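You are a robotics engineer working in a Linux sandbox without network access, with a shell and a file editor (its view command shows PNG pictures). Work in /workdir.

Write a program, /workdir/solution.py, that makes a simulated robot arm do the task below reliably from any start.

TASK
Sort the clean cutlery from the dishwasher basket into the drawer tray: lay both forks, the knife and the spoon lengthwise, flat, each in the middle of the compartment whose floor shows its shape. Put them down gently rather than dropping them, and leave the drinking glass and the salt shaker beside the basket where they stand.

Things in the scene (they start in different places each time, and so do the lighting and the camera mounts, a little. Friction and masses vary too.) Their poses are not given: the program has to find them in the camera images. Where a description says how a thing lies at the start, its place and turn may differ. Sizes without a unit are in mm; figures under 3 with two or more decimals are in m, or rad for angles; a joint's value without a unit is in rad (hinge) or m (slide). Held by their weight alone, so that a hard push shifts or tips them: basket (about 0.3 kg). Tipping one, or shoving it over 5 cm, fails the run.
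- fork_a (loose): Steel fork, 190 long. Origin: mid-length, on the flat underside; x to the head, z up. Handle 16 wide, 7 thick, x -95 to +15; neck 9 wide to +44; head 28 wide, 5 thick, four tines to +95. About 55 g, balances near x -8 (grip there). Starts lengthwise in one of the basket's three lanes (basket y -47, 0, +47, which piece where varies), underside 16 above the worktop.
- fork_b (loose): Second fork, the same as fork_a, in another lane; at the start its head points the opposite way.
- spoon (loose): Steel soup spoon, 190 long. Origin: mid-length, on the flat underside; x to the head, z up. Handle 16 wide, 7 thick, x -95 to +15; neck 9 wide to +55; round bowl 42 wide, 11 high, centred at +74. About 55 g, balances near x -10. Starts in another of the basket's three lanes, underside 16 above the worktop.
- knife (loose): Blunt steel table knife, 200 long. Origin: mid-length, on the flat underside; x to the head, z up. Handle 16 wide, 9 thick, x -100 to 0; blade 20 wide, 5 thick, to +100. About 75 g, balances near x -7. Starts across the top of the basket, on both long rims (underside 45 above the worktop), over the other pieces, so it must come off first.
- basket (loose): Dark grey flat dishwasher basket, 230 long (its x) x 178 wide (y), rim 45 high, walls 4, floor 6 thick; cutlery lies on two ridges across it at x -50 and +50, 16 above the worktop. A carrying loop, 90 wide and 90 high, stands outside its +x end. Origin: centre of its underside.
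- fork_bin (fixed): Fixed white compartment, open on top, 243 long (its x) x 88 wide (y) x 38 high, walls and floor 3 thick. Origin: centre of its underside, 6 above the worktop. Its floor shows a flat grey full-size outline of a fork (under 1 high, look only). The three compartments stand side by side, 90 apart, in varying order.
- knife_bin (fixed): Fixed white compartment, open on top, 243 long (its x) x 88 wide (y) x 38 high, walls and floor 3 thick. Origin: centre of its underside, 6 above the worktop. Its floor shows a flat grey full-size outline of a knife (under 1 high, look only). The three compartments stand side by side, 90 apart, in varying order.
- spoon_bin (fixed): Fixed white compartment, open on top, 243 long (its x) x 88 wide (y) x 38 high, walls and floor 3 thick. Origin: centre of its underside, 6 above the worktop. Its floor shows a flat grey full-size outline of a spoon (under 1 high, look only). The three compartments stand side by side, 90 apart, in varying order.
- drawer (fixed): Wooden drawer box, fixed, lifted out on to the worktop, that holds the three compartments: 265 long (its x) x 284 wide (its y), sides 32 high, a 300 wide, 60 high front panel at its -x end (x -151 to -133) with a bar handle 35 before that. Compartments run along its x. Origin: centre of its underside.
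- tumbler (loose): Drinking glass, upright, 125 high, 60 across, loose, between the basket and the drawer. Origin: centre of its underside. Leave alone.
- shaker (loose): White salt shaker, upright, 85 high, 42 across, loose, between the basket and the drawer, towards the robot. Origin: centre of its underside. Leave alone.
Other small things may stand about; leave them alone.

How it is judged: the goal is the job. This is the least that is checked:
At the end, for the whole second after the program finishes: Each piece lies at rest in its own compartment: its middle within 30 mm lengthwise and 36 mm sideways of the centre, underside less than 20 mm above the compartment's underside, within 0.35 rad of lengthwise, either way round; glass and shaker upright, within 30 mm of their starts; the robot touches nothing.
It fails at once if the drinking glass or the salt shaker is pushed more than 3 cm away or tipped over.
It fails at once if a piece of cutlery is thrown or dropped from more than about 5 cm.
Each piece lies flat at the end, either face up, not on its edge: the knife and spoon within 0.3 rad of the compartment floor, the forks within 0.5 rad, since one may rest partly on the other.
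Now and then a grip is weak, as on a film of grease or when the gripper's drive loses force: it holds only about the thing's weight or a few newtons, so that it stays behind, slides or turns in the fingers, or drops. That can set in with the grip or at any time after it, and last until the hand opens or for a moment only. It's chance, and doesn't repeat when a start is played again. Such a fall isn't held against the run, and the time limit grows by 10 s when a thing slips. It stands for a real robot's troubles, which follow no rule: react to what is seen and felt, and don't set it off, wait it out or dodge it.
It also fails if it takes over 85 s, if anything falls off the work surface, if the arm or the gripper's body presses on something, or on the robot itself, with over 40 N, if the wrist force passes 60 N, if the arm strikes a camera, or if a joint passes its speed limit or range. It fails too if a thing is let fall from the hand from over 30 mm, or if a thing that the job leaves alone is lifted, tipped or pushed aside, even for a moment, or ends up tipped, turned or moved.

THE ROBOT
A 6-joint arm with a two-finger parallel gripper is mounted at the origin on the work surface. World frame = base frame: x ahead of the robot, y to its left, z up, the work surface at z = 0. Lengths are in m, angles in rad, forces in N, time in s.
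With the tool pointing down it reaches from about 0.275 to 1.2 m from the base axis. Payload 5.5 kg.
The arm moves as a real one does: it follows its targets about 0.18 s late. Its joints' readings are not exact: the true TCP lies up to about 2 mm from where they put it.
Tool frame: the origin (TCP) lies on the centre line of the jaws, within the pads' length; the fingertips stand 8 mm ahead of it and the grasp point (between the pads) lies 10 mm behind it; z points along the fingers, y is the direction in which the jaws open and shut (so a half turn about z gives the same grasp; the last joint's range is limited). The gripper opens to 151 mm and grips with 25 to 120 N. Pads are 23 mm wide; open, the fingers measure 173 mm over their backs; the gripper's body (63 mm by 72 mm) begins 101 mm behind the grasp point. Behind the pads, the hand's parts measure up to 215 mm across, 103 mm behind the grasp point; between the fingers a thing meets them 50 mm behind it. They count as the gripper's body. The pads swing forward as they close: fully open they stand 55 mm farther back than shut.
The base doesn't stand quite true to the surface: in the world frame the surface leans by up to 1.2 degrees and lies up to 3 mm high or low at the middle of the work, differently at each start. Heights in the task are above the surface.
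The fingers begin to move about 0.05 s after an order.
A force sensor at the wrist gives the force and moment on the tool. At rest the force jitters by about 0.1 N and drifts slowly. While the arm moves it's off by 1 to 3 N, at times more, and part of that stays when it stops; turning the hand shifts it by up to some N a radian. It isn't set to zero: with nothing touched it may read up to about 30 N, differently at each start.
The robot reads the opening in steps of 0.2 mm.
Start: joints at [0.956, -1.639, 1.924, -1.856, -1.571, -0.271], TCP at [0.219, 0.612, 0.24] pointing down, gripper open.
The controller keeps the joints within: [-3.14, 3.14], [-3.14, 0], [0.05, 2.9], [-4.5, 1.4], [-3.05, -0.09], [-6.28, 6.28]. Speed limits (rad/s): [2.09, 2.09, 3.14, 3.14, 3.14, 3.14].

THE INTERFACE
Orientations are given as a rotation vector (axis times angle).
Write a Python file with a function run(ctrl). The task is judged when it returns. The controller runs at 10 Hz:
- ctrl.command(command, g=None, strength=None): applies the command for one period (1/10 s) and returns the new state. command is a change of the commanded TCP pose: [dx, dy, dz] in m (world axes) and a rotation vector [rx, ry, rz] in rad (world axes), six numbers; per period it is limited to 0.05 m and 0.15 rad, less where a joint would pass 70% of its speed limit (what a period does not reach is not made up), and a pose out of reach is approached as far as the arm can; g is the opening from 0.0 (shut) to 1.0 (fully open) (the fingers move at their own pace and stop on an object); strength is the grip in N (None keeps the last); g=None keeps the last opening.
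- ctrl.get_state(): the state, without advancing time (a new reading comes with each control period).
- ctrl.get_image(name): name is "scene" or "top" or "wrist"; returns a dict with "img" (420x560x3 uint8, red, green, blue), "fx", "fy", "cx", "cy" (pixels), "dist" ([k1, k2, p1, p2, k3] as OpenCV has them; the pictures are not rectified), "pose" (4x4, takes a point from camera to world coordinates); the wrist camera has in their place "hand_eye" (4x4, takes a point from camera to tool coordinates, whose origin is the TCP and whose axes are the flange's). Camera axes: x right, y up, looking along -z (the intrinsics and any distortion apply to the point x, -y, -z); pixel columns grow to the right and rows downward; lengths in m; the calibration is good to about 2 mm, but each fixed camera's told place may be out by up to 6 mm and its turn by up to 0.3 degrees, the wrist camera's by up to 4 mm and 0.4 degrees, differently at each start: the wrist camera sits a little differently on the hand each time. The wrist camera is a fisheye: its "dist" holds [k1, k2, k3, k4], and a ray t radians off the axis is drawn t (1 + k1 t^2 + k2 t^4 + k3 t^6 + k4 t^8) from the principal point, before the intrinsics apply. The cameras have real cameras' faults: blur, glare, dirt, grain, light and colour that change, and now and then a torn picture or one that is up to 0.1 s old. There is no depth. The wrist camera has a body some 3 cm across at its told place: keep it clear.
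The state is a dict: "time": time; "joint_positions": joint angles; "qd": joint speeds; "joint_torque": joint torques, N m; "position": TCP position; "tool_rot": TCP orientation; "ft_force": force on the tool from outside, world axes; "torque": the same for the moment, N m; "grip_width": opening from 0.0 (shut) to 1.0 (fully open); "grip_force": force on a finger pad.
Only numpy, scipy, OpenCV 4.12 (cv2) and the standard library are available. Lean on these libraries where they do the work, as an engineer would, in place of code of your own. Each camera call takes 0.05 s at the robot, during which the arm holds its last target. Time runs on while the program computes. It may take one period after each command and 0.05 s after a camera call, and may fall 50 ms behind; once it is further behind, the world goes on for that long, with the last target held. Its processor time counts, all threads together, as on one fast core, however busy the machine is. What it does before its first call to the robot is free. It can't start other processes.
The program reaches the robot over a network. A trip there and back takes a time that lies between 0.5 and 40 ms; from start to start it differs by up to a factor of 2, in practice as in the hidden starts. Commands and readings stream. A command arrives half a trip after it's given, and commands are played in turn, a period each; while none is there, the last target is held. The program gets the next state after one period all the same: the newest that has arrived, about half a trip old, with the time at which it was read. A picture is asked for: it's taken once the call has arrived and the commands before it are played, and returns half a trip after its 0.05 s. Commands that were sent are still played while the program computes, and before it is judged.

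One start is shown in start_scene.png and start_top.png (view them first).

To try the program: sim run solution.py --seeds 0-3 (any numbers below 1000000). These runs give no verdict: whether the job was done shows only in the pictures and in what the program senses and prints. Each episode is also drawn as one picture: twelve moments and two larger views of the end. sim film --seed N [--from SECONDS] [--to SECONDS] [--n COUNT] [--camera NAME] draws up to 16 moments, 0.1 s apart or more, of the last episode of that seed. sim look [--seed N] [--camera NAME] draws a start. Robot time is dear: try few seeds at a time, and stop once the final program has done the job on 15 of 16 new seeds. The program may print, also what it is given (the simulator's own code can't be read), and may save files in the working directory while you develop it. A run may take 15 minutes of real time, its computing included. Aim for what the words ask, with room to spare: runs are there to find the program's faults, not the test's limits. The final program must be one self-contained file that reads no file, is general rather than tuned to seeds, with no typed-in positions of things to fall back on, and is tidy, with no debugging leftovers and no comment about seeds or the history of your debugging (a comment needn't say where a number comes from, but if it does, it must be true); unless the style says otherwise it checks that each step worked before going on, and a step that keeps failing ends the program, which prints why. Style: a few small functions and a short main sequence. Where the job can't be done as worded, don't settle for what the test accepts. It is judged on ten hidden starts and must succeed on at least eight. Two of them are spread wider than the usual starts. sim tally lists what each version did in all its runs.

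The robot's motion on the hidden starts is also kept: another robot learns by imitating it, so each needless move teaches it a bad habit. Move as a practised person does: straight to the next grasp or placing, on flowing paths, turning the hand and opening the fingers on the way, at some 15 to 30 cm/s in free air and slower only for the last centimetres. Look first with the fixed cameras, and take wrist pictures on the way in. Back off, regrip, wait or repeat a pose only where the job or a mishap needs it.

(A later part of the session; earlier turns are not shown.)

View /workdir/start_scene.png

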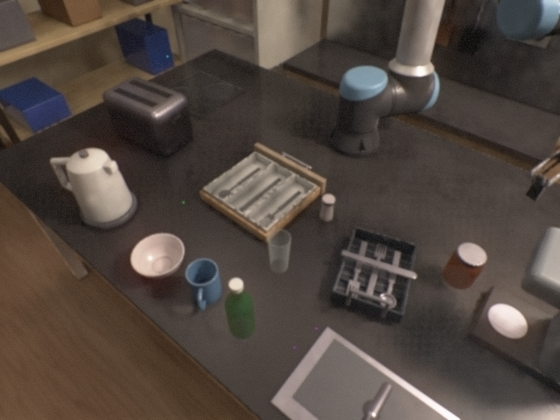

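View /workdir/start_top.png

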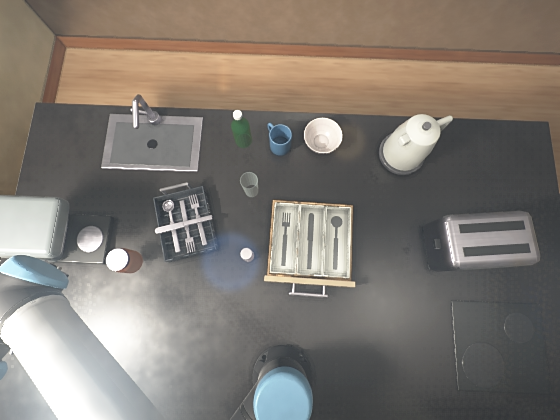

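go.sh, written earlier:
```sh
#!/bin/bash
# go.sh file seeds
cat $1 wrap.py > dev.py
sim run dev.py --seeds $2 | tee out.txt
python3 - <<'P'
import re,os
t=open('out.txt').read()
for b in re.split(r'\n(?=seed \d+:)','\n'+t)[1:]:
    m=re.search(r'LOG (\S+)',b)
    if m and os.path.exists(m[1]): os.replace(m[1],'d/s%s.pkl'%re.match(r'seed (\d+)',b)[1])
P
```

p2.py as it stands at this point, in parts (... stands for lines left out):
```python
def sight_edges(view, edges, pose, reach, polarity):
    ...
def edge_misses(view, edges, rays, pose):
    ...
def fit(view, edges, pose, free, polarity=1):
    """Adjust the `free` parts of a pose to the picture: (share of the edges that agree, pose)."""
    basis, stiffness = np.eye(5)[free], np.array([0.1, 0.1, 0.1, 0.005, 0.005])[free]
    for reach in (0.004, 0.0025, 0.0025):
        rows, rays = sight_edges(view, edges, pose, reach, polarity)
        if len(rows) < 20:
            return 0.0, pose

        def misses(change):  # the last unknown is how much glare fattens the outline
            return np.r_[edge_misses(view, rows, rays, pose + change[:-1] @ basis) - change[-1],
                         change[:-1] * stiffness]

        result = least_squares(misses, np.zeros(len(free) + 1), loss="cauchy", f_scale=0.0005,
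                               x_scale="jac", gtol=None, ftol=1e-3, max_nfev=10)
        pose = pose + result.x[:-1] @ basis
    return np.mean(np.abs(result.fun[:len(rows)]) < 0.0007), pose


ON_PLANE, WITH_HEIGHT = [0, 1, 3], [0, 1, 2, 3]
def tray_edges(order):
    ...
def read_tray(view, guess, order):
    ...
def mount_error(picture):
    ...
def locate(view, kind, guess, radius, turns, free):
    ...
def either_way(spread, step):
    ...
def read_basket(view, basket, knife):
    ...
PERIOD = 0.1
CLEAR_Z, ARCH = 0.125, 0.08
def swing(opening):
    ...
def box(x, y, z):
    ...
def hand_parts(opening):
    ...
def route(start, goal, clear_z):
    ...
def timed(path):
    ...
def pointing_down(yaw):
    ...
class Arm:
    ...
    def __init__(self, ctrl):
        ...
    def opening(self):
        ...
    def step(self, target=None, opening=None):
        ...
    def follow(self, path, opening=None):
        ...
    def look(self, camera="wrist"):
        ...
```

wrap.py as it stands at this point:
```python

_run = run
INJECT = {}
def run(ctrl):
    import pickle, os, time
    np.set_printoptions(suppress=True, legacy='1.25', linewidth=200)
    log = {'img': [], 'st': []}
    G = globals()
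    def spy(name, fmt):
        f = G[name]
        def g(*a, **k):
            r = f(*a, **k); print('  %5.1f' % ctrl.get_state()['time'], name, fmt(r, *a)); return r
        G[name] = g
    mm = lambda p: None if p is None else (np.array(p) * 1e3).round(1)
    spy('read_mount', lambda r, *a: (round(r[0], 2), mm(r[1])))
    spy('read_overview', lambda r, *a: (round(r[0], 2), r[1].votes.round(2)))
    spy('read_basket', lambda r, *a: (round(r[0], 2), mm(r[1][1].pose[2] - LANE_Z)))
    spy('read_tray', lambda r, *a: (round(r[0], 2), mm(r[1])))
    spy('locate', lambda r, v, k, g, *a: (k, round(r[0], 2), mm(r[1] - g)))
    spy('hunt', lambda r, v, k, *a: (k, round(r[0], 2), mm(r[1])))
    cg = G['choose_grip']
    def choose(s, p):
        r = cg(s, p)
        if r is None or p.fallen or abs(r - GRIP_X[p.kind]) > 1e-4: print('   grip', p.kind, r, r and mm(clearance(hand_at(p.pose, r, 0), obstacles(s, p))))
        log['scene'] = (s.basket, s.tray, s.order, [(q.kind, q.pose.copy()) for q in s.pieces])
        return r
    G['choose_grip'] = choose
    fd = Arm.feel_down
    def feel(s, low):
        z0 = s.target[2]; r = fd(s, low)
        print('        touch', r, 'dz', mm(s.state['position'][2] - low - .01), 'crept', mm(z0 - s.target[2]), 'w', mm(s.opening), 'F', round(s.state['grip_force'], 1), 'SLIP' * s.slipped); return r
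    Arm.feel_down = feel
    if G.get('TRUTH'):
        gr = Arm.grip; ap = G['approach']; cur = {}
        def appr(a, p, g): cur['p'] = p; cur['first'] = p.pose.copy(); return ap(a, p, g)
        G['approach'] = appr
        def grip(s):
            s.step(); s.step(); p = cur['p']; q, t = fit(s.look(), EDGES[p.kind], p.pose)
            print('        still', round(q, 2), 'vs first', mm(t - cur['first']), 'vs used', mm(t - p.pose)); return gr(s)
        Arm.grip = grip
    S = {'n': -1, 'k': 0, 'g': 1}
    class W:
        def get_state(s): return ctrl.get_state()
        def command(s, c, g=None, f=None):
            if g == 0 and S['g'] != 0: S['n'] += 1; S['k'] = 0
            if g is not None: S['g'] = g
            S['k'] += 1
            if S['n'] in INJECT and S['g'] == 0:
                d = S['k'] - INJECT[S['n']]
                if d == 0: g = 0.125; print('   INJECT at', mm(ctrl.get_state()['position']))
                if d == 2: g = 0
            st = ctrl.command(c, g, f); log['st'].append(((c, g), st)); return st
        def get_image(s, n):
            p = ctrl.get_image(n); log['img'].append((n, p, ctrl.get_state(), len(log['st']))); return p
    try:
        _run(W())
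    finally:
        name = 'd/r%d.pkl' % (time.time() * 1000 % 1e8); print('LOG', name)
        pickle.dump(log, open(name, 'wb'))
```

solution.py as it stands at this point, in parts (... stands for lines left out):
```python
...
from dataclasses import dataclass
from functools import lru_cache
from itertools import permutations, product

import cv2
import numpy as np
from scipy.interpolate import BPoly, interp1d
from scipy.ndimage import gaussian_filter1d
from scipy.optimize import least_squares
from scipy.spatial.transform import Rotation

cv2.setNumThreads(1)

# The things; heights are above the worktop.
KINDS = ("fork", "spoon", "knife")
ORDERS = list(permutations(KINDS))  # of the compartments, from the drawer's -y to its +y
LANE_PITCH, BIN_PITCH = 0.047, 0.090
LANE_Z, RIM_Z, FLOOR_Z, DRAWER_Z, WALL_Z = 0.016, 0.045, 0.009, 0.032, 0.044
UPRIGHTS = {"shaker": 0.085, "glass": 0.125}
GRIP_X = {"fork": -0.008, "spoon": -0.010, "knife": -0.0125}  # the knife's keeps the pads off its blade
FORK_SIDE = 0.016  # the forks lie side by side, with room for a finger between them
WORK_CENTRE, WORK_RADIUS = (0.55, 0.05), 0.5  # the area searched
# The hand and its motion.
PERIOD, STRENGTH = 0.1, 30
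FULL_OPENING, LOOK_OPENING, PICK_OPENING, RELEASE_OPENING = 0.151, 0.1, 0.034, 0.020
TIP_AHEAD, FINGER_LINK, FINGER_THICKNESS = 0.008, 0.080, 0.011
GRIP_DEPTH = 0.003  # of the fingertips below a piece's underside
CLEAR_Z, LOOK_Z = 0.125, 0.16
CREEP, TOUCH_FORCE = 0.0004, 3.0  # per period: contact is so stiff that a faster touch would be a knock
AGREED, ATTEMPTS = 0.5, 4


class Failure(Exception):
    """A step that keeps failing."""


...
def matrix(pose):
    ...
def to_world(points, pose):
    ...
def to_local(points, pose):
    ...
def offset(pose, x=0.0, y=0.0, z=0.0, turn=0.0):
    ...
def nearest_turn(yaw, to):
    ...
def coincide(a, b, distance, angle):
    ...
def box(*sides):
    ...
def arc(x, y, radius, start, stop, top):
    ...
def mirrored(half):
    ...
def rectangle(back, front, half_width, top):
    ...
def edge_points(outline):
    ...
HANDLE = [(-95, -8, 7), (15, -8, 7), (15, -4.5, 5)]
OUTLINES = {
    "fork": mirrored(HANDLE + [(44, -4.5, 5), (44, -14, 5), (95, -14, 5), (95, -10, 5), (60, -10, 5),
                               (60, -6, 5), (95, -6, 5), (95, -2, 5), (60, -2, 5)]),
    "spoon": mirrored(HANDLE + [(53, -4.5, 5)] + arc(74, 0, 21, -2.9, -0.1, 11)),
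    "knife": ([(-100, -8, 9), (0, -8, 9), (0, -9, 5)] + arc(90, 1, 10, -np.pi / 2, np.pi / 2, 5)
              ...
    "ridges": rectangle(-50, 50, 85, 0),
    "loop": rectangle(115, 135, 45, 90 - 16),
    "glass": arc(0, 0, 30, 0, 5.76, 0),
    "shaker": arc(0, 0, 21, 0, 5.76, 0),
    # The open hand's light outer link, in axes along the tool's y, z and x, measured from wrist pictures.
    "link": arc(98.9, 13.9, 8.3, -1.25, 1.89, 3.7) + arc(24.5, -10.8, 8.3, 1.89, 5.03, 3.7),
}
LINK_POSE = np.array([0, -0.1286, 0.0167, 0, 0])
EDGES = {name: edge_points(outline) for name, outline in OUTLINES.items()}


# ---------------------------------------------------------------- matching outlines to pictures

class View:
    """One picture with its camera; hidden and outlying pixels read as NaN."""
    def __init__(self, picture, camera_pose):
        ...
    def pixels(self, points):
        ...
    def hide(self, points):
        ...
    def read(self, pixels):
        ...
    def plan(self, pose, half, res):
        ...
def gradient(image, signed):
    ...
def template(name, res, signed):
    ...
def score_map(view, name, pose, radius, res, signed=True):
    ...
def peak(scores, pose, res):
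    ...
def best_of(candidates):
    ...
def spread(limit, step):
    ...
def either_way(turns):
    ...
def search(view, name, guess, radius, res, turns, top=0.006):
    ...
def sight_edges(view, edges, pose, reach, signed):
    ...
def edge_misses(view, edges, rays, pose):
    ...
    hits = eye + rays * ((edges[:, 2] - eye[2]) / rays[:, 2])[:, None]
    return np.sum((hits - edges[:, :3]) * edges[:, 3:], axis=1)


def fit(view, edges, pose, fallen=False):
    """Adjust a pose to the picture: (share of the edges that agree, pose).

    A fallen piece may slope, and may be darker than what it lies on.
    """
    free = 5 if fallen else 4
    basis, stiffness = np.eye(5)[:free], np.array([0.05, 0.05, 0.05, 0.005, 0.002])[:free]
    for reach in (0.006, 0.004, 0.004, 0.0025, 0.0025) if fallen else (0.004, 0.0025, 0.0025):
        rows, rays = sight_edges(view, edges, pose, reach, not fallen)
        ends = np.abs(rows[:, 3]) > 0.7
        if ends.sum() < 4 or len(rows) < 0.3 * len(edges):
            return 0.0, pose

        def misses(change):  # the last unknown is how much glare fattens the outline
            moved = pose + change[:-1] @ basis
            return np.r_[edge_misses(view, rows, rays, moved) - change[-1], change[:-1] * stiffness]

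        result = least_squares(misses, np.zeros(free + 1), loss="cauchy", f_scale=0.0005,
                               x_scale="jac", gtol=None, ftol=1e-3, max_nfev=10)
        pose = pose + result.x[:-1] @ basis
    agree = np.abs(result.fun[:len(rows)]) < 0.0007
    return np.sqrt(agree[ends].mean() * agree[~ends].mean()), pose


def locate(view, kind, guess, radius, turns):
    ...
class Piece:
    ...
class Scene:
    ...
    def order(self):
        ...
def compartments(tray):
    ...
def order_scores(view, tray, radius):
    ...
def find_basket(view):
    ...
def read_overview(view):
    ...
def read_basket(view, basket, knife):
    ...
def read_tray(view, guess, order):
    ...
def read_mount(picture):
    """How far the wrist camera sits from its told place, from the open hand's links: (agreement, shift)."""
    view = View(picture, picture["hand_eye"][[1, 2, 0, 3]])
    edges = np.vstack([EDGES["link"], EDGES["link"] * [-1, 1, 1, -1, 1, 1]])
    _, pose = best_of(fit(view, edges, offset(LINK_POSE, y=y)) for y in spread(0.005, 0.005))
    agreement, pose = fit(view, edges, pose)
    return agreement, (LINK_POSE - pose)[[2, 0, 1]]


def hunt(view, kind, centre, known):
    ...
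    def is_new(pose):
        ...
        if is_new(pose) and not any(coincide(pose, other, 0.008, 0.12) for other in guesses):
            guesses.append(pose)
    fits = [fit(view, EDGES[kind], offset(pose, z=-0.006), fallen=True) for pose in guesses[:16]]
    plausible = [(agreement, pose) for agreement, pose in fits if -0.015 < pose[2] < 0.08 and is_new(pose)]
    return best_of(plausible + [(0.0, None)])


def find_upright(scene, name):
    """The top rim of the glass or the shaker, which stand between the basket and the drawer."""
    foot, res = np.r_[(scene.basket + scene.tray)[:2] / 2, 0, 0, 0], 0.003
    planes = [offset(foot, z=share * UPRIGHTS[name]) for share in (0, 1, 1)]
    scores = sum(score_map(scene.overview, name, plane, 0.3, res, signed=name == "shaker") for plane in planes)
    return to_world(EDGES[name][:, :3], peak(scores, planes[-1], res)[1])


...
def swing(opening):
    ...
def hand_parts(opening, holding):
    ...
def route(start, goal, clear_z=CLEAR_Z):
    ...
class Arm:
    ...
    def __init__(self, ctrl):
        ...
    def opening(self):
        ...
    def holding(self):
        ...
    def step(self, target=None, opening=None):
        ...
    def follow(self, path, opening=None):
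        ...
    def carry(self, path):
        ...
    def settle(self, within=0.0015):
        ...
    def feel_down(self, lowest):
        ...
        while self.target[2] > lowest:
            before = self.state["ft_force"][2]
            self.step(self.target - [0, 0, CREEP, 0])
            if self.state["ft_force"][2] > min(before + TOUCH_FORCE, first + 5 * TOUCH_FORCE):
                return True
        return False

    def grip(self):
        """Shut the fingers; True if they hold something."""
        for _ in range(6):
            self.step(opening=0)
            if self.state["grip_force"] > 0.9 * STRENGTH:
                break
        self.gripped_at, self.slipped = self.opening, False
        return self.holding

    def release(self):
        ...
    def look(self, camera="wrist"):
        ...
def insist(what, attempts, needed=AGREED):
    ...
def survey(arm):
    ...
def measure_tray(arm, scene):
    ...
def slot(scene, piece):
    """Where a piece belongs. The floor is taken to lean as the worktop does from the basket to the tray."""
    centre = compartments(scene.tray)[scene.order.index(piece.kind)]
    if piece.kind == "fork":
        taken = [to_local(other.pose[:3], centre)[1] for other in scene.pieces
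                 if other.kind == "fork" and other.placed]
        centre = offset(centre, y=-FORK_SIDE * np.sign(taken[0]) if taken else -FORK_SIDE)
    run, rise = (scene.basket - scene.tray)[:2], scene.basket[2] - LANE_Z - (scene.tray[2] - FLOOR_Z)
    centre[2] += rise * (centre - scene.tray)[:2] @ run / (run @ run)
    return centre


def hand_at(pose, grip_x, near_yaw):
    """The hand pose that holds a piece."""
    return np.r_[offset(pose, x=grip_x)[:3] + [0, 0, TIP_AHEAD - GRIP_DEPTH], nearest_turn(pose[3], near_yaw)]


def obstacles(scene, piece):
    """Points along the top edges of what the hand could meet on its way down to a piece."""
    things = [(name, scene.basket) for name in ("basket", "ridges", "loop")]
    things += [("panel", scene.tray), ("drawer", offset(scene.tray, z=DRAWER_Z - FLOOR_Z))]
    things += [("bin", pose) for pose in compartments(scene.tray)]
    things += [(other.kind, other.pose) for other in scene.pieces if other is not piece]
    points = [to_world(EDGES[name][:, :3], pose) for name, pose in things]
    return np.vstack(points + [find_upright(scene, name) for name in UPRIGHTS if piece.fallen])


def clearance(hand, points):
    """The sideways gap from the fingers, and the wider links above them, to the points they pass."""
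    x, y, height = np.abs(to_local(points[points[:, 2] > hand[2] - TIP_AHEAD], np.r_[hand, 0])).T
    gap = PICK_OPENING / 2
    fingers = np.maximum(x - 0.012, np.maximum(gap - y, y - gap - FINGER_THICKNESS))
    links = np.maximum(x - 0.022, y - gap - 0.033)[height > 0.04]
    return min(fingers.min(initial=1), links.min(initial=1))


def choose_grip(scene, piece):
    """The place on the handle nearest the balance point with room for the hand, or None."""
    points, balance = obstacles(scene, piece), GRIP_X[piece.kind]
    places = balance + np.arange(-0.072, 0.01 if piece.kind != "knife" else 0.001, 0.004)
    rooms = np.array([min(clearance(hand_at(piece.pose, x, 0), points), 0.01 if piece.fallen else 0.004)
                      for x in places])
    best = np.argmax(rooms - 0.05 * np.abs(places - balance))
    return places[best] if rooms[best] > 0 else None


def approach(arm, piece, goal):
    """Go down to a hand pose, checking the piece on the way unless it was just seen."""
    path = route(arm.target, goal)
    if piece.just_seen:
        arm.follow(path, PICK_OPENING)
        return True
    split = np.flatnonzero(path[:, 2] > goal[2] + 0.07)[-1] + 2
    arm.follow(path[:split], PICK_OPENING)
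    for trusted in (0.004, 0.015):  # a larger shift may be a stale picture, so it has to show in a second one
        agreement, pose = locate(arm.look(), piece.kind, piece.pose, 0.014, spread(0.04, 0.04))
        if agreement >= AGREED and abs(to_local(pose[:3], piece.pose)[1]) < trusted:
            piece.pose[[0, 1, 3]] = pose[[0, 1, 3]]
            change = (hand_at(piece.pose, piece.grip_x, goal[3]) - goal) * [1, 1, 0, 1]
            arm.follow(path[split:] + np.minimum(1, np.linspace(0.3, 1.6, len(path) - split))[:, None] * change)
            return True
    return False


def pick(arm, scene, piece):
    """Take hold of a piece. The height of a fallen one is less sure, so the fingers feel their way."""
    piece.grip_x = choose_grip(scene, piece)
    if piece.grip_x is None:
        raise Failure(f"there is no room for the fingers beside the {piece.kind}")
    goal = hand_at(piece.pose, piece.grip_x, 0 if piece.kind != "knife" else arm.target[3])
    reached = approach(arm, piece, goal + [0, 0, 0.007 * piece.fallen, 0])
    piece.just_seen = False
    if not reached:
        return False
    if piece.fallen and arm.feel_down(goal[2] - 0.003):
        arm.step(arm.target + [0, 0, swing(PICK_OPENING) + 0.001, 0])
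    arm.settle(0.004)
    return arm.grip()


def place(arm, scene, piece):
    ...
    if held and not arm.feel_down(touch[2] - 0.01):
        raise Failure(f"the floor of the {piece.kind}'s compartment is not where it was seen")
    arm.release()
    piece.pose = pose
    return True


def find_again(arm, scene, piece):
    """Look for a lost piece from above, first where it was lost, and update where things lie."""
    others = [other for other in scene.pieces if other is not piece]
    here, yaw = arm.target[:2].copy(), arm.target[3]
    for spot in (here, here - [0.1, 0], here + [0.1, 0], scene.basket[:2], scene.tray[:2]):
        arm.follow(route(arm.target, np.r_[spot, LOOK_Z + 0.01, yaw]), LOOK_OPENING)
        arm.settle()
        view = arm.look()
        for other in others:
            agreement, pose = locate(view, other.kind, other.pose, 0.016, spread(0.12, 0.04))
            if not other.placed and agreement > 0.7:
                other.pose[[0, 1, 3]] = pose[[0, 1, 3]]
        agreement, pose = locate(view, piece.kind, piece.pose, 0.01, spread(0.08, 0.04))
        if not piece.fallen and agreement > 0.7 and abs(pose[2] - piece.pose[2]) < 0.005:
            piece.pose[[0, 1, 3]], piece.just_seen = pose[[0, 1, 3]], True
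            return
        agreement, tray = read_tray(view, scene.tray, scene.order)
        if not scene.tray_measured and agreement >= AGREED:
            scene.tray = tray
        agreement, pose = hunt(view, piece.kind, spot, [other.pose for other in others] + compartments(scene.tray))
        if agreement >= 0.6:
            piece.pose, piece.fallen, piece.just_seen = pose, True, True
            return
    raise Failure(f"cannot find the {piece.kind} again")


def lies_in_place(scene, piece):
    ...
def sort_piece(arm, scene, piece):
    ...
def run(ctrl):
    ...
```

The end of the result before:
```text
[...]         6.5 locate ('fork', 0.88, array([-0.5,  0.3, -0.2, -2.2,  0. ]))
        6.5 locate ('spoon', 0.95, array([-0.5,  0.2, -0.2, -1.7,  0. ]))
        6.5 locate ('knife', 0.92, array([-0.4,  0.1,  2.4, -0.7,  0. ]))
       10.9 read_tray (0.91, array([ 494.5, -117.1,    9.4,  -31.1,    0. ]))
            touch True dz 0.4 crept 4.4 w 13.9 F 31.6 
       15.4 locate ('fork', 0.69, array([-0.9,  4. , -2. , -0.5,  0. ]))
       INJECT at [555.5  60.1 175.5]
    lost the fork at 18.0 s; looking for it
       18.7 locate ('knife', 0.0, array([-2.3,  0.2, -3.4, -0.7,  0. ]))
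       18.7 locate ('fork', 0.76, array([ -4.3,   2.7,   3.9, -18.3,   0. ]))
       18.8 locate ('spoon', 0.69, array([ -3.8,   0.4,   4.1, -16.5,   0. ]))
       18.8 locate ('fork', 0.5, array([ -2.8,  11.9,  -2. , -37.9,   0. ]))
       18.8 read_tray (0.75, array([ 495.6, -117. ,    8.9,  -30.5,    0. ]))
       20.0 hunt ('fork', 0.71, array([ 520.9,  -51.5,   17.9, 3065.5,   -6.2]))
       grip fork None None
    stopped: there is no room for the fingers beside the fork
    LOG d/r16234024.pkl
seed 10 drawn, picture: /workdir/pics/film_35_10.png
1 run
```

```bash
cd /workdir; python3 -c "
import pickle,cv2
l=pickle.load(open('d/s10.pkl','rb'))['img']
cv2.imwrite('m.png',cv2.resize(l[-1][1]['img'][...,::-1],None,fx=2.2,fy=2.2,interpolation=cv2.INTER_CUBIC))"; sim film --seed 10 --from 17.6 --to 18.7 --n 12 --camera wrist
```

View /workdir/m.png

```text
picture: /workdir/pics/part_0_10.png
```

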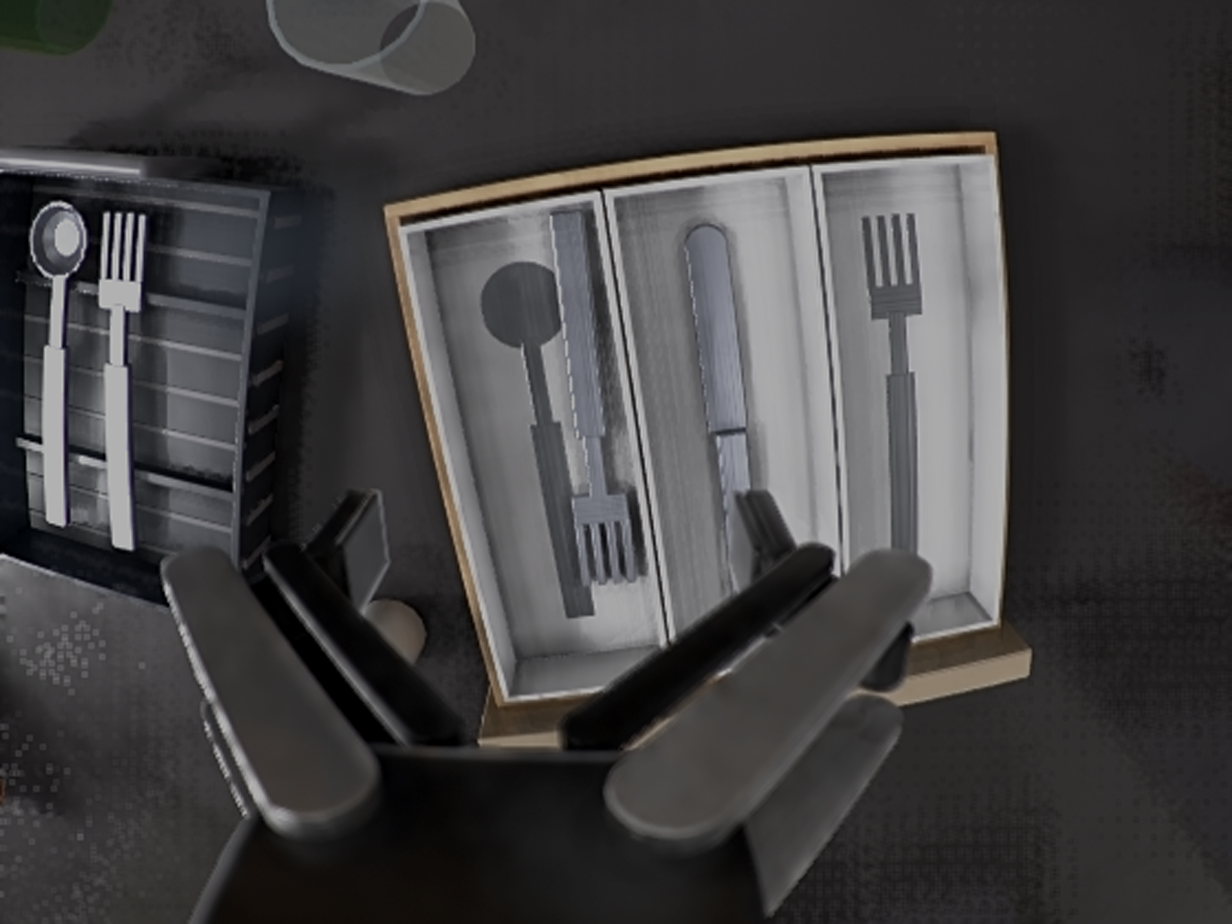

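```bash
cd /workdir; cat > off.py <<'E'
from solution import *
import pickle,sys,time
np.set_printoptions(suppress=True,linewidth=200,precision=1,legacy='1.25')
def load(sd): return pickle.load(open('d/s%s.pkl'%sd,'rb'))
def getview(l,i):
    e=l['img'][i]
    class C:
        def get_state(s): return e[2]
        def get_image(s,n): return e[1]
    a=Arm(C()); a.state=l['st'][e[3]-1][1]; a.camera_shift=read_mount(l['img'][0][1])[1]
    return a.look(),a
def draw(l,i,v,kind,p,f=4):
    im=cv2.resize(l['img'][i][1]['img'][...,::-1],None,fx=f,fy=f,interpolation=cv2.INTER_CUBIC)
    px=lambda P:((v.pixels(P)+.5)*f).astype(int)
    rows,rays=sight_edges(v,EDGES[kind],p,.0025,False)
    for u in px(to_world(rows[:,:3],p)): cv2.circle(im,tuple(u.tolist()),2,(0,255,0),-1)
    for u in px(v.eye+rays): cv2.circle(im,tuple(u.tolist()),2,(0,0,255),-1)
    c=px(p[None,:3])[0]; return cv2.getRectSubPix(im,(700,900),(float(c[0]),float(c[1])))
E
cat > t7.py <<'E'
from off import *
l=load(10); v,a=getview(l,-1); b,t,o,P=l['scene']
q,p=hunt(v,'fork',a.target[:2],compartments(t)); print(q,p*1e3)
ims=[draw(l,-1,v,'fork',p)]
for dz in (-.009,):
    r=(p[:3]-v.eye); p2=p.copy(); p2[:3]+=r*dz/r[2]
    q,p3=fit(v,EDGES['fork'],p2,True); print(q,p3*1e3); ims.append(draw(l,-1,v,'fork',p2))
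cv2.imwrite('m.png',np.hstack(ims))
E
python3 t7.py
```

View /workdir/m.png

```text
0.7071067811865476 [ 520.9  -51.5   18.1 3065.4   -5.3]
0.6480740698407861 [ 525.6  -52.8   32.9 3062.5   55.5]
```

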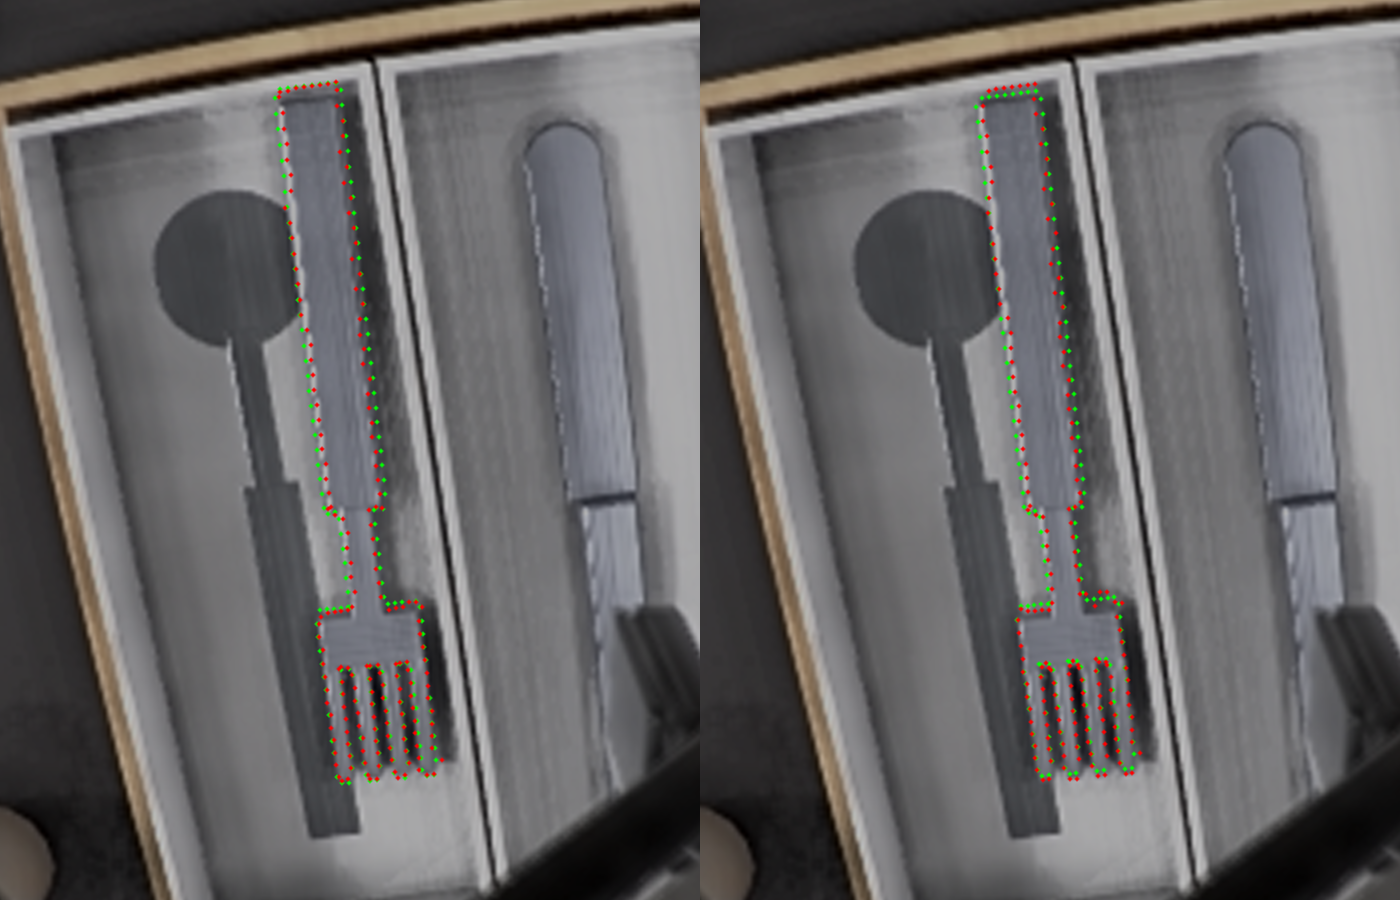

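```bash
cd /workdir; python3 - <<'E'
s=open('solution.py').read()
def rep(a,b):
    global s
    assert s.count(a)==1,a
    s=s.replace(a,b)
def between(a,b,new):
    global s
    i=s.index(a);j=s.index(b,i); s=s[:i]+new+s[j:]
rep("import least_squares","import least_squares, linprog")
rep('''LINK_POSE = np.array([0, -0.1286, 0.0167, 0, 0])
''','''LINK_POSE = np.array([0, -0.1286, 0.0167, 0, 0])  # where the links are seen on average
MOUNT_BIAS = np.array([0.0028, 0, 0])  # the camera's average error, from views a quarter turn apart
''')
rep("(LINK_POSE - pose)[[2, 0, 1]]","(LINK_POSE - pose)[[2, 0, 1]] + MOUNT_BIAS")
rep('''    "bin": ''','''    "pull": rectangle(-190, -151, 65, 40 - 9),
    "bin": ''')
rep('''    A fallen piece may slope, and may be darker than what it lies on.
    """
    free = 5 if fallen else 4
    basis, stiffness = np.eye(5)[:free], np.array([0.05, 0.05, 0.05, 0.005, 0.002])[:free]
    for reach in (0.006, 0.004, 0.004, 0.0025, 0.0025) if fallen else (0.004, 0.0025, 0.0025):
''','''    A fallen piece may be darker than what it lies on; its edges are then too unsure to give its height.
    """
    free = [0, 1, 3] if fallen else [0, 1, 2, 3]
    basis, stiffness = np.eye(5)[free], np.array([0.05, 0.05, 0.05, 0.005])[free]
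    for reach in (0.004, 0.0025, 0.0025):
''')
rep("np.zeros(free + 1)","np.zeros(len(free) + 1)")
between("def hunt(","def find_upright",'''def worktop_z(scene, place):
    """The height of the worktop, which is taken to lean as it does from the tray to the basket."""
    start, run = scene.tray[2] - FLOOR_Z, (scene.basket - scene.tray)[:2]
    return start + (scene.basket[2] - LANE_Z - start) * (place[:2] - scene.tray[:2]) @ run / (run @ run)


def ground_z(scene, place):
    """The height of the tray's floor, the basket's floor or the worktop, whichever is under a point."""
    for pose, half, height in ((scene.tray, (0.133, 0.142), FLOOR_Z), (scene.basket, (0.115, 0.089), 0.006)):
        if np.all(np.abs(to_local(place, pose)[:2]) < half):
            return worktop_z(scene, place) + height
    return worktop_z(scene, place)


def top_edges(scene, piece):
    """Points along the tops of the basket, the drawer and the other pieces."""
    things = [(name, scene.basket) for name in ("basket", "ridges", "loop")]
    things += [("panel", scene.tray), ("pull", scene.tray), ("drawer", offset(scene.tray, z=DRAWER_Z - FLOOR_Z))]
    things += [("bin", pose) for pose in compartments(scene.tray)]
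    things += [(other.kind, other.pose) for other in scene.pieces if other is not piece]
    return np.vstack([to_world(EDGES[name][:, :3], pose) for name, pose in things])


def come_to_rest(scene, supports, pose, eye):
    """A pose slid along the line of sight and tilted, so that the piece lies as low as its supports allow."""
    level = np.r_[pose[:2], 0, pose[3], 0]
    x, y, z = to_local(supports, level).T
    under = (np.abs(x) < 0.089 * np.cos(pose[4])) & (np.abs(y) < 0.004)
    ends = np.array([-0.095, 0.095])
    x, z = np.r_[x[under], ends], np.r_[z[under], [ground_z(scene, offset(level, x=0.9 * end)[:3]) for end in ends]]
    height, slope = linprog([1, -0.008], -np.c_[np.ones_like(x), x], -z, bounds=(None, None)).x
    place = eye + (pose[:3] - eye) * (height - eye[2]) / (pose[2] - eye[2])
    return np.r_[place, pose[3], -np.arctan(slope)]


def hunt(view, scene, piece, centre, radius, known):
    """A fallen piece anywhere round a point, other than at the known poses: (agreement, pose)."""
    def is_new(pose, poses):
        return not any(coincide(pose, other, 0.008, 0.1) for other in poses)

    peaks, res = [], 0.003
    for z, yaw in product((0.012, 0.03, 0.05), np.arange(0, 2 * np.pi, 0.08)):
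        plane = np.r_[centre, z, yaw, 0]
        scores = score_map(view, piece.kind, plane, radius, res, signed=False)
        peaks += [peak(scores, plane, res) for _ in range(4)]
    supports, guesses, fits = top_edges(scene, piece), [], []
    for _, top in sorted(peaks, key=lambda candidate: -candidate[0])[:100]:
        pose = come_to_rest(scene, supports, offset(top, z=-0.006), view.eye)
        if len(guesses) < 16 and is_new(pose, known + [g for g in guesses if abs(g[2] - pose[2]) < 0.005]):
            guesses.append(pose)
            pose = fit(view, EDGES[piece.kind], pose, fallen=True)[1]
            fits.append(fit(view, EDGES[piece.kind], come_to_rest(scene, supports, pose, view.eye), fallen=True))
    return best_of([(agreement, pose) for agreement, pose in fits if is_new(pose, known)] + [(0.0, None)])


''')
rep('''    def grip(self):''','''    def drag(self, shift, free_force):
        """Slide sideways while pressing down with about 10 N more than the force read in free air."""
        steps = int(np.linalg.norm(shift) / 0.002) + 1
        for _ in range(steps):
            self.step(self.target + np.r_[shift / steps, (self.state["ft_force"][2] - free_force - 10) / 200e3, 0])
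        self.step()

    def grip(self):''')
rep('''    """Where a piece belongs. The floor is taken to lean as the worktop does from the basket to the tray."""''','''    """The pose in which a piece belongs."""''')
between("    run, rise = (scene.basket","    return centre","    centre[2] = ground_z(scene, centre[:3])\n")
between("def obstacles(","def approach(",'''def obstacles(scene, piece):
    """Points that the hand must miss on its way down to a piece."""
    return np.vstack([top_edges(scene, piece)] + [find_upright(scene, name) for name in UPRIGHTS if piece.fallen])


def clearance(hand, opening, points):
    """The sideways gap from the fingers, and the wider links above them, to the points they pass."""
    x, y, height = np.abs(to_local(points[points[:, 2] > hand[2] - 0.003], np.r_[hand, 0])).T
    fingers = np.maximum(x - 0.012, np.maximum(opening / 2 - y, y - opening / 2 - FINGER_THICKNESS))
    links = np.maximum(x - 0.022, y - opening / 2 - 0.033)[height > 0.04]
    return min(fingers.min(initial=1), links.min(initial=1))


def roomiest(piece, room_at):
    """Of the places along the handle, the nearest to the balance point with room enough: (room, place)."""
    shifts = np.arange(-0.072, 0.001 if piece.kind == "knife" else 0.01, 0.004)
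    rooms = np.array([room_at(GRIP_X[piece.kind] + shift) for shift in shifts])
    best = np.argmax(np.minimum(rooms, 0.008 if piece.fallen else 0.004) - 0.05 * np.abs(shifts))
    return rooms[best], GRIP_X[piece.kind] + shifts[best]


def choose_grip(scene, piece):
    """Where along the handle to grip, or None if there is no room for the hand."""
    points = obstacles(scene, piece)
    room, x = roomiest(piece, lambda x: clearance(hand_at(piece.pose, x, 0), PICK_OPENING, points))
    return x if room > MIN_ROOM else None


def draw_clear(arm, scene, piece):
    """Press the shut fingers on a hemmed-in piece and slide it out sideways; False if it has nowhere to go."""
    def press(side, x):
        return hand_at(offset(piece.pose, y=side * 0.008, z=GRIP_DEPTH + 0.008), x, arm.target[3])

    def room_for(side, shift):
        moved = offset(piece.pose, y=side * shift)
        return roomiest(piece, lambda x: min(clearance(press(side, x), 0, points),
                                             clearance(hand_at(moved, x, 0), PICK_OPENING, points), 0.007))

    points = obstacles(scene, piece)
    room, x, side, shift = best_of((*room_for(side, shift), side, shift)
                                   for shift, side in product((0.014, 0.02, 0.026), (-1, 1)))
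    if room <= MIN_ROOM:
        return False
    arm.follow(route(arm.target, press(side, x) + [0, 0, 0.009, 0]), 0)
    arm.settle()
    free_force, piece.fallen = arm.state["ft_force"][2], True
    if arm.feel_down(press(side, x)[2] - 0.006):
        arm.drag(side * shift * matrix(piece.pose)[:2, 1], free_force)
    return True


''')
rep("AGREED, ATTEMPTS = 0.5, 4","MIN_ROOM = 0.002\nAGREED, ATTEMPTS = 0.5, 5")
rep('''    piece.grip_x = choose_grip(scene, piece)
    if piece.grip_x is None:
        raise Failure(f"there is no room for the fingers beside the {piece.kind}")
    goal = hand_at(piece.pose, piece.grip_x, 0 if piece.kind != "knife" else arm.target[3])
''','''    goal = hand_at(piece.pose, piece.grip_x, arm.target[3])
''')
between("def find_again(","def run(",'''def look_from(arm, place, yaw):
    arm.follow(route(arm.target, np.r_[place, LOOK_Z + 0.01, yaw]), LOOK_OPENING)
    arm.settle()
    return arm.look()


def still_there(view, piece):
    """Whether a piece lies about where it did, at the same height; if so its pose is updated."""
    agreement, pose = locate(view, piece.kind, piece.pose, 0.012, spread(0.08, 0.04))
    found = agreement > 0.65 and abs(pose[2] - piece.pose[2]) < 0.006
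    if found:
        piece.pose[[0, 1, 3]] = pose[[0, 1, 3]]
    return found


def find_fallen(view, scene, piece, centre, radius):
    """Look round a point for a fallen piece, telling it from the other pieces and the tray's outlines."""
    if not scene.tray_measured:
        agreement, tray = read_tray(view, scene.tray, scene.order)
        scene.tray = tray if agreement >= AGREED else scene.tray
    others = [other.pose for other in scene.pieces if other is not piece]
    agreement, pose = hunt(view, scene, piece, centre, radius, others + compartments(scene.tray))
    home = slot(scene, piece)[:2]
    if agreement < AGREED and np.linalg.norm(centre - home) < 0.06:  # then it may cover its own outline
        agreement, pose = hunt(view, scene, piece, home, 0.025, others)
    if agreement >= AGREED:
        piece.pose, piece.fallen = pose, True
    return agreement >= AGREED


def find_again(arm, scene, piece):
    """Look for a lost piece from above, first where it was lost, and see what it has moved."""
    here, piece.just_seen = arm.target[:2].copy(), True
    for place in (here, here - [0.1, 0], here + [0.1, 0], scene.basket[:2], scene.tray[:2]):
        view = look_from(arm, place, arm.target[3])
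        if not piece.fallen and still_there(view, piece):
            return
        for other in scene.pieces:
            if other is not piece and not other.placed:
                still_there(view, other)
        if find_fallen(view, scene, piece, place, 0.2):
            above = hand_at(piece.pose, GRIP_X[piece.kind], arm.target[3])
            if not coincide(above, arm.target, 0.06, 0.6):
                find_fallen(look_from(arm, above[:2], above[3]), scene, piece, piece.pose[:2], 0.025)
            return
    raise Failure(f"cannot find the {piece.kind} again")


def misplacement(scene, piece):
    """How far a piece's ends lie sideways from their places; infinite unless it is flat in its compartment."""
    target = slot(scene, piece)
    x, y, z = np.abs(to_local(piece.pose[:3], compartments(scene.tray)[scene.order.index(piece.kind)]))
    if x > 0.03 or y > 0.04 or z > 0.012 or abs(piece.pose[4]) > 0.15:
        return np.inf
    return max(abs(to_local(offset(piece.pose, x=end)[:3], target)[1]) for end in (-0.095, 0.095))


def sort_piece(arm, scene, piece):
    """Move one piece to its compartment, fetching it again if it slips away."""
    for attempt in range(ATTEMPTS):
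        piece.grip_x = choose_grip(scene, piece)
        if piece.grip_x is not None:
            if pick(arm, scene, piece) and place(arm, scene, piece):
                return
            print(f"lost the {piece.kind} at {arm.state['time']:.1f} s")
        elif not draw_clear(arm, scene, piece):
            break
        find_again(arm, scene, piece)
        if misplacement(scene, piece) < (0.01 if attempt < 2 else np.inf):
            break
    error = misplacement(scene, piece)
    if error == np.inf:
        raise Failure(f"cannot get hold of the {piece.kind}")
    print(f"the {piece.kind} fell into its compartment and stays there, {1000 * error:.0f} mm off its place")


''')
open('solution.py','w').write(s)
w=open('wrap.py').read()
w=w.replace("spy('hunt', lambda r, v, k, *a: (k, round","spy('draw_clear', lambda r, *a: r)\n    spy('hunt', lambda r, v, s, k, *a: (k.kind, round").replace("r, 0), obstacles","r, 0), PICK_OPENING, obstacles")
w=w.replace("if g == 0 and S['g'] != 0: S['n'] += 1; S['k'] = 0","if g == 0 and S['g'] != 0 and ctrl.get_state()['position'][2] < .08: S['n'] += 1; S['k'] = 0")
w=w.replace("    cg = G","    hh = G['hunt']\n    def hunt2(v, s, p, *a):\n        import copy\n        r = hh(v, s, p, *a); log.setdefault('hunts', []).append((len(log['img']) - 1, s.basket.copy(), s.tray.copy(), s.votes.copy(), [(q.kind, q.pose.copy(), q is p) for q in s.pieces], copy.deepcopy(a), copy.deepcopy(r))); return r\n    G['hunt'] = hunt2\n    cg = G")
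open('wrap.py','w').write(w)
E
cat > sh.py <<'E'
from off import *
ims=[]
for sd in sys.argv[1:]:
    l=load(sd)
    for i,b,t,vo,P,a,r in l.get('hunts',[]):
        v,_=getview(l,i); kind=[k for k,_,m in P if m][0]
        im=cv2.resize(l['img'][i][1]['img'][...,::-1],None,fx=1.1,fy=1.1,interpolation=cv2.INTER_CUBIC)
        if r[1] is not None:
            for u in ((v.pixels(to_world(EDGES[kind][::2,:3],r[1]))+.5)*1.1).astype(int): cv2.circle(im,tuple(u.tolist()),1,(0,0,255),-1)
        cv2.putText(im,'s%s t%.1f %s %.2f z%s'%(sd,l['img'][i][2]['time'],kind,r[0],r[1] is not None and round(r[1][2]*1e3)),(5,450),0,.7,(0,255,255),2); ims.append(im)
while len(ims)%3: ims.append(ims[0]*0)
cv2.imwrite('m.png',np.vstack([np.hstack(ims[i:i+3]) for i in range(0,len(ims),3)]))
E
./go.sh solution.py 10-12 "{1:17, 3:12}" | grep -v "locate\|read_[mob]"; python3 sh.py 10 11 12
```

View /workdir/m.png

```text
seed 10: stopped at 32.92 s: the force at the wrist passed 60 N (32.92 s, 4.43 s of it while the program computed)
  peaks (forces smoothed over 0.04 s; joint_speed as a share of its limit): {'wrist_N': 60.42, 'joint_speed': 0.31}
  printed:
        7.6 read_tray (0.91, array([ 497.3, -117.3,    9.5,  -31.2,    0. ]))
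            touch True dz 0.2 crept 4.8 w 13.9 F 45.3 
       INJECT at [558.1  59.2 175.5]
    lost the fork at 14.9 s
       16.8 hunt ('fork', 0.65, array([ 505.8,   11.1,   44.5, 6233.4,    0. ]))
       18.7 hunt ('fork', 0.53, array([ 529.2,   14.1,   44.5, 6247. ,    0. ]))
       grip fork -0.00799999999999993 78.8
            touch False dz -9.6 crept 10.4 w 34.0 F 0.0 SLIP
    lost the fork at 23.0 s
       25.6 hunt ('fork', 0.56, array([ 628.4, -109.8,   32.5, 1539.7,    0. ]))
       28.6 hunt ('fork', 0.59, array([ 623.1, -120.6,   23.1, 4680.2, -142.2]))
       grip fork -0.00799999999999993 9.6
            touch False dz -9.2 crept 10.0 w 34.0 F 0.0 
    LOG d/r16427508.pkl
seed 11: ran (56.06 s, 3.09 s of it while the program computed)
  peaks (forces smoothed over 0.04 s; joint_speed as a share of its limit): {'wrist_N': 27.01, 'joint_speed': 0.36}
  printed:
        8.4 read_tray (0.95, array([ 448.2, -188.3,    6.4,   33.4,    0. ]))
            touch True dz 0.9 crept 4.0 w 13.7 F 60.2 
       INJECT at [527.1 104.  173.7]
    lost the spoon at 16.1 s
       18.2 hunt ('spoon', 0.76, array([ 478.5,   -5.8,   -3.6, 6169.9,    1.2]))
       grip spoon -0.025999999999999947 10.3
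            touch True dz -5.1 crept 6.0 w 34.0 F 6.0 SLIP
            touch True dz 0.8 crept 11.2 w 13.4 F 36.2 
       INJECT at [606.1 198.1 102.1]
    lost the fork at 32.0 s
       33.6 hunt ('fork', 0.71, array([ 598.8,  193.9,   11. , 2333.2,    0. ]))
       grip fork -0.00799999999999993 13.8
            touch False dz -9.2 crept 10.0 w 34.0 F 0.0 SLIP
            touch True dz 1.0 crept 10.8 w 13.2 F 37.9 
            touch True dz 0.7 crept 11.2 w 13.7 F 38.1 
    all four pieces are sorted
    LOG d/r16459804.pkl
seed 12: ran (61.26 s, 3.48 s of it while the program computed)
  peaks (forces smoothed over 0.04 s; joint_speed as a share of its limit): {'wrist_N': 29.8, 'joint_speed': 0.33}
  printed:
        8.2 read_tray (0.92, array([ 495. , -131.9,   13.8,  -98.9,    0. ]))
            touch True dz -2.1 crept 7.2 w 13.7 F 59.3 
       INJECT at [480.9 262.7 169.8]
    lost the fork at 16.5 s
       18.7 hunt ('fork', 0.78, array([507.8, 124.7,   2. , 482.7,   4.2]))
       grip fork -0.06799999999999998 7.8
            touch True dz -7.9 crept 8.8 w 34.0 F 2.4 
            touch True dz -3.1 crept 15.2 w 13.4 F 31.6 
       INJECT at [493.  414.2 103.4]
    lost the fork at 35.1 s
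       37.2 hunt ('fork', 0.92, array([ 497.7,  376.1,   14.9, 3676.7,    0. ]))
       grip fork -0.00799999999999993 17.6
            touch False dz -9.1 crept 10.0 w 34.0 F 0.0 SLIP
            touch True dz -2.2 crept 14.0 w 13.7 F 32.8 
            touch True dz -2.2 crept 7.2 w 13.4 F 32.7 
    all four pieces are sorted
    LOG d/r16459135.pkl
seed 10 drawn, picture: /workdir/pics/film_38_10.png
seed 11 drawn, picture: /workdir/pics/film_38_11.png
seed 12 drawn, picture: /workdir/pics/film_38_12.png
3 run
```

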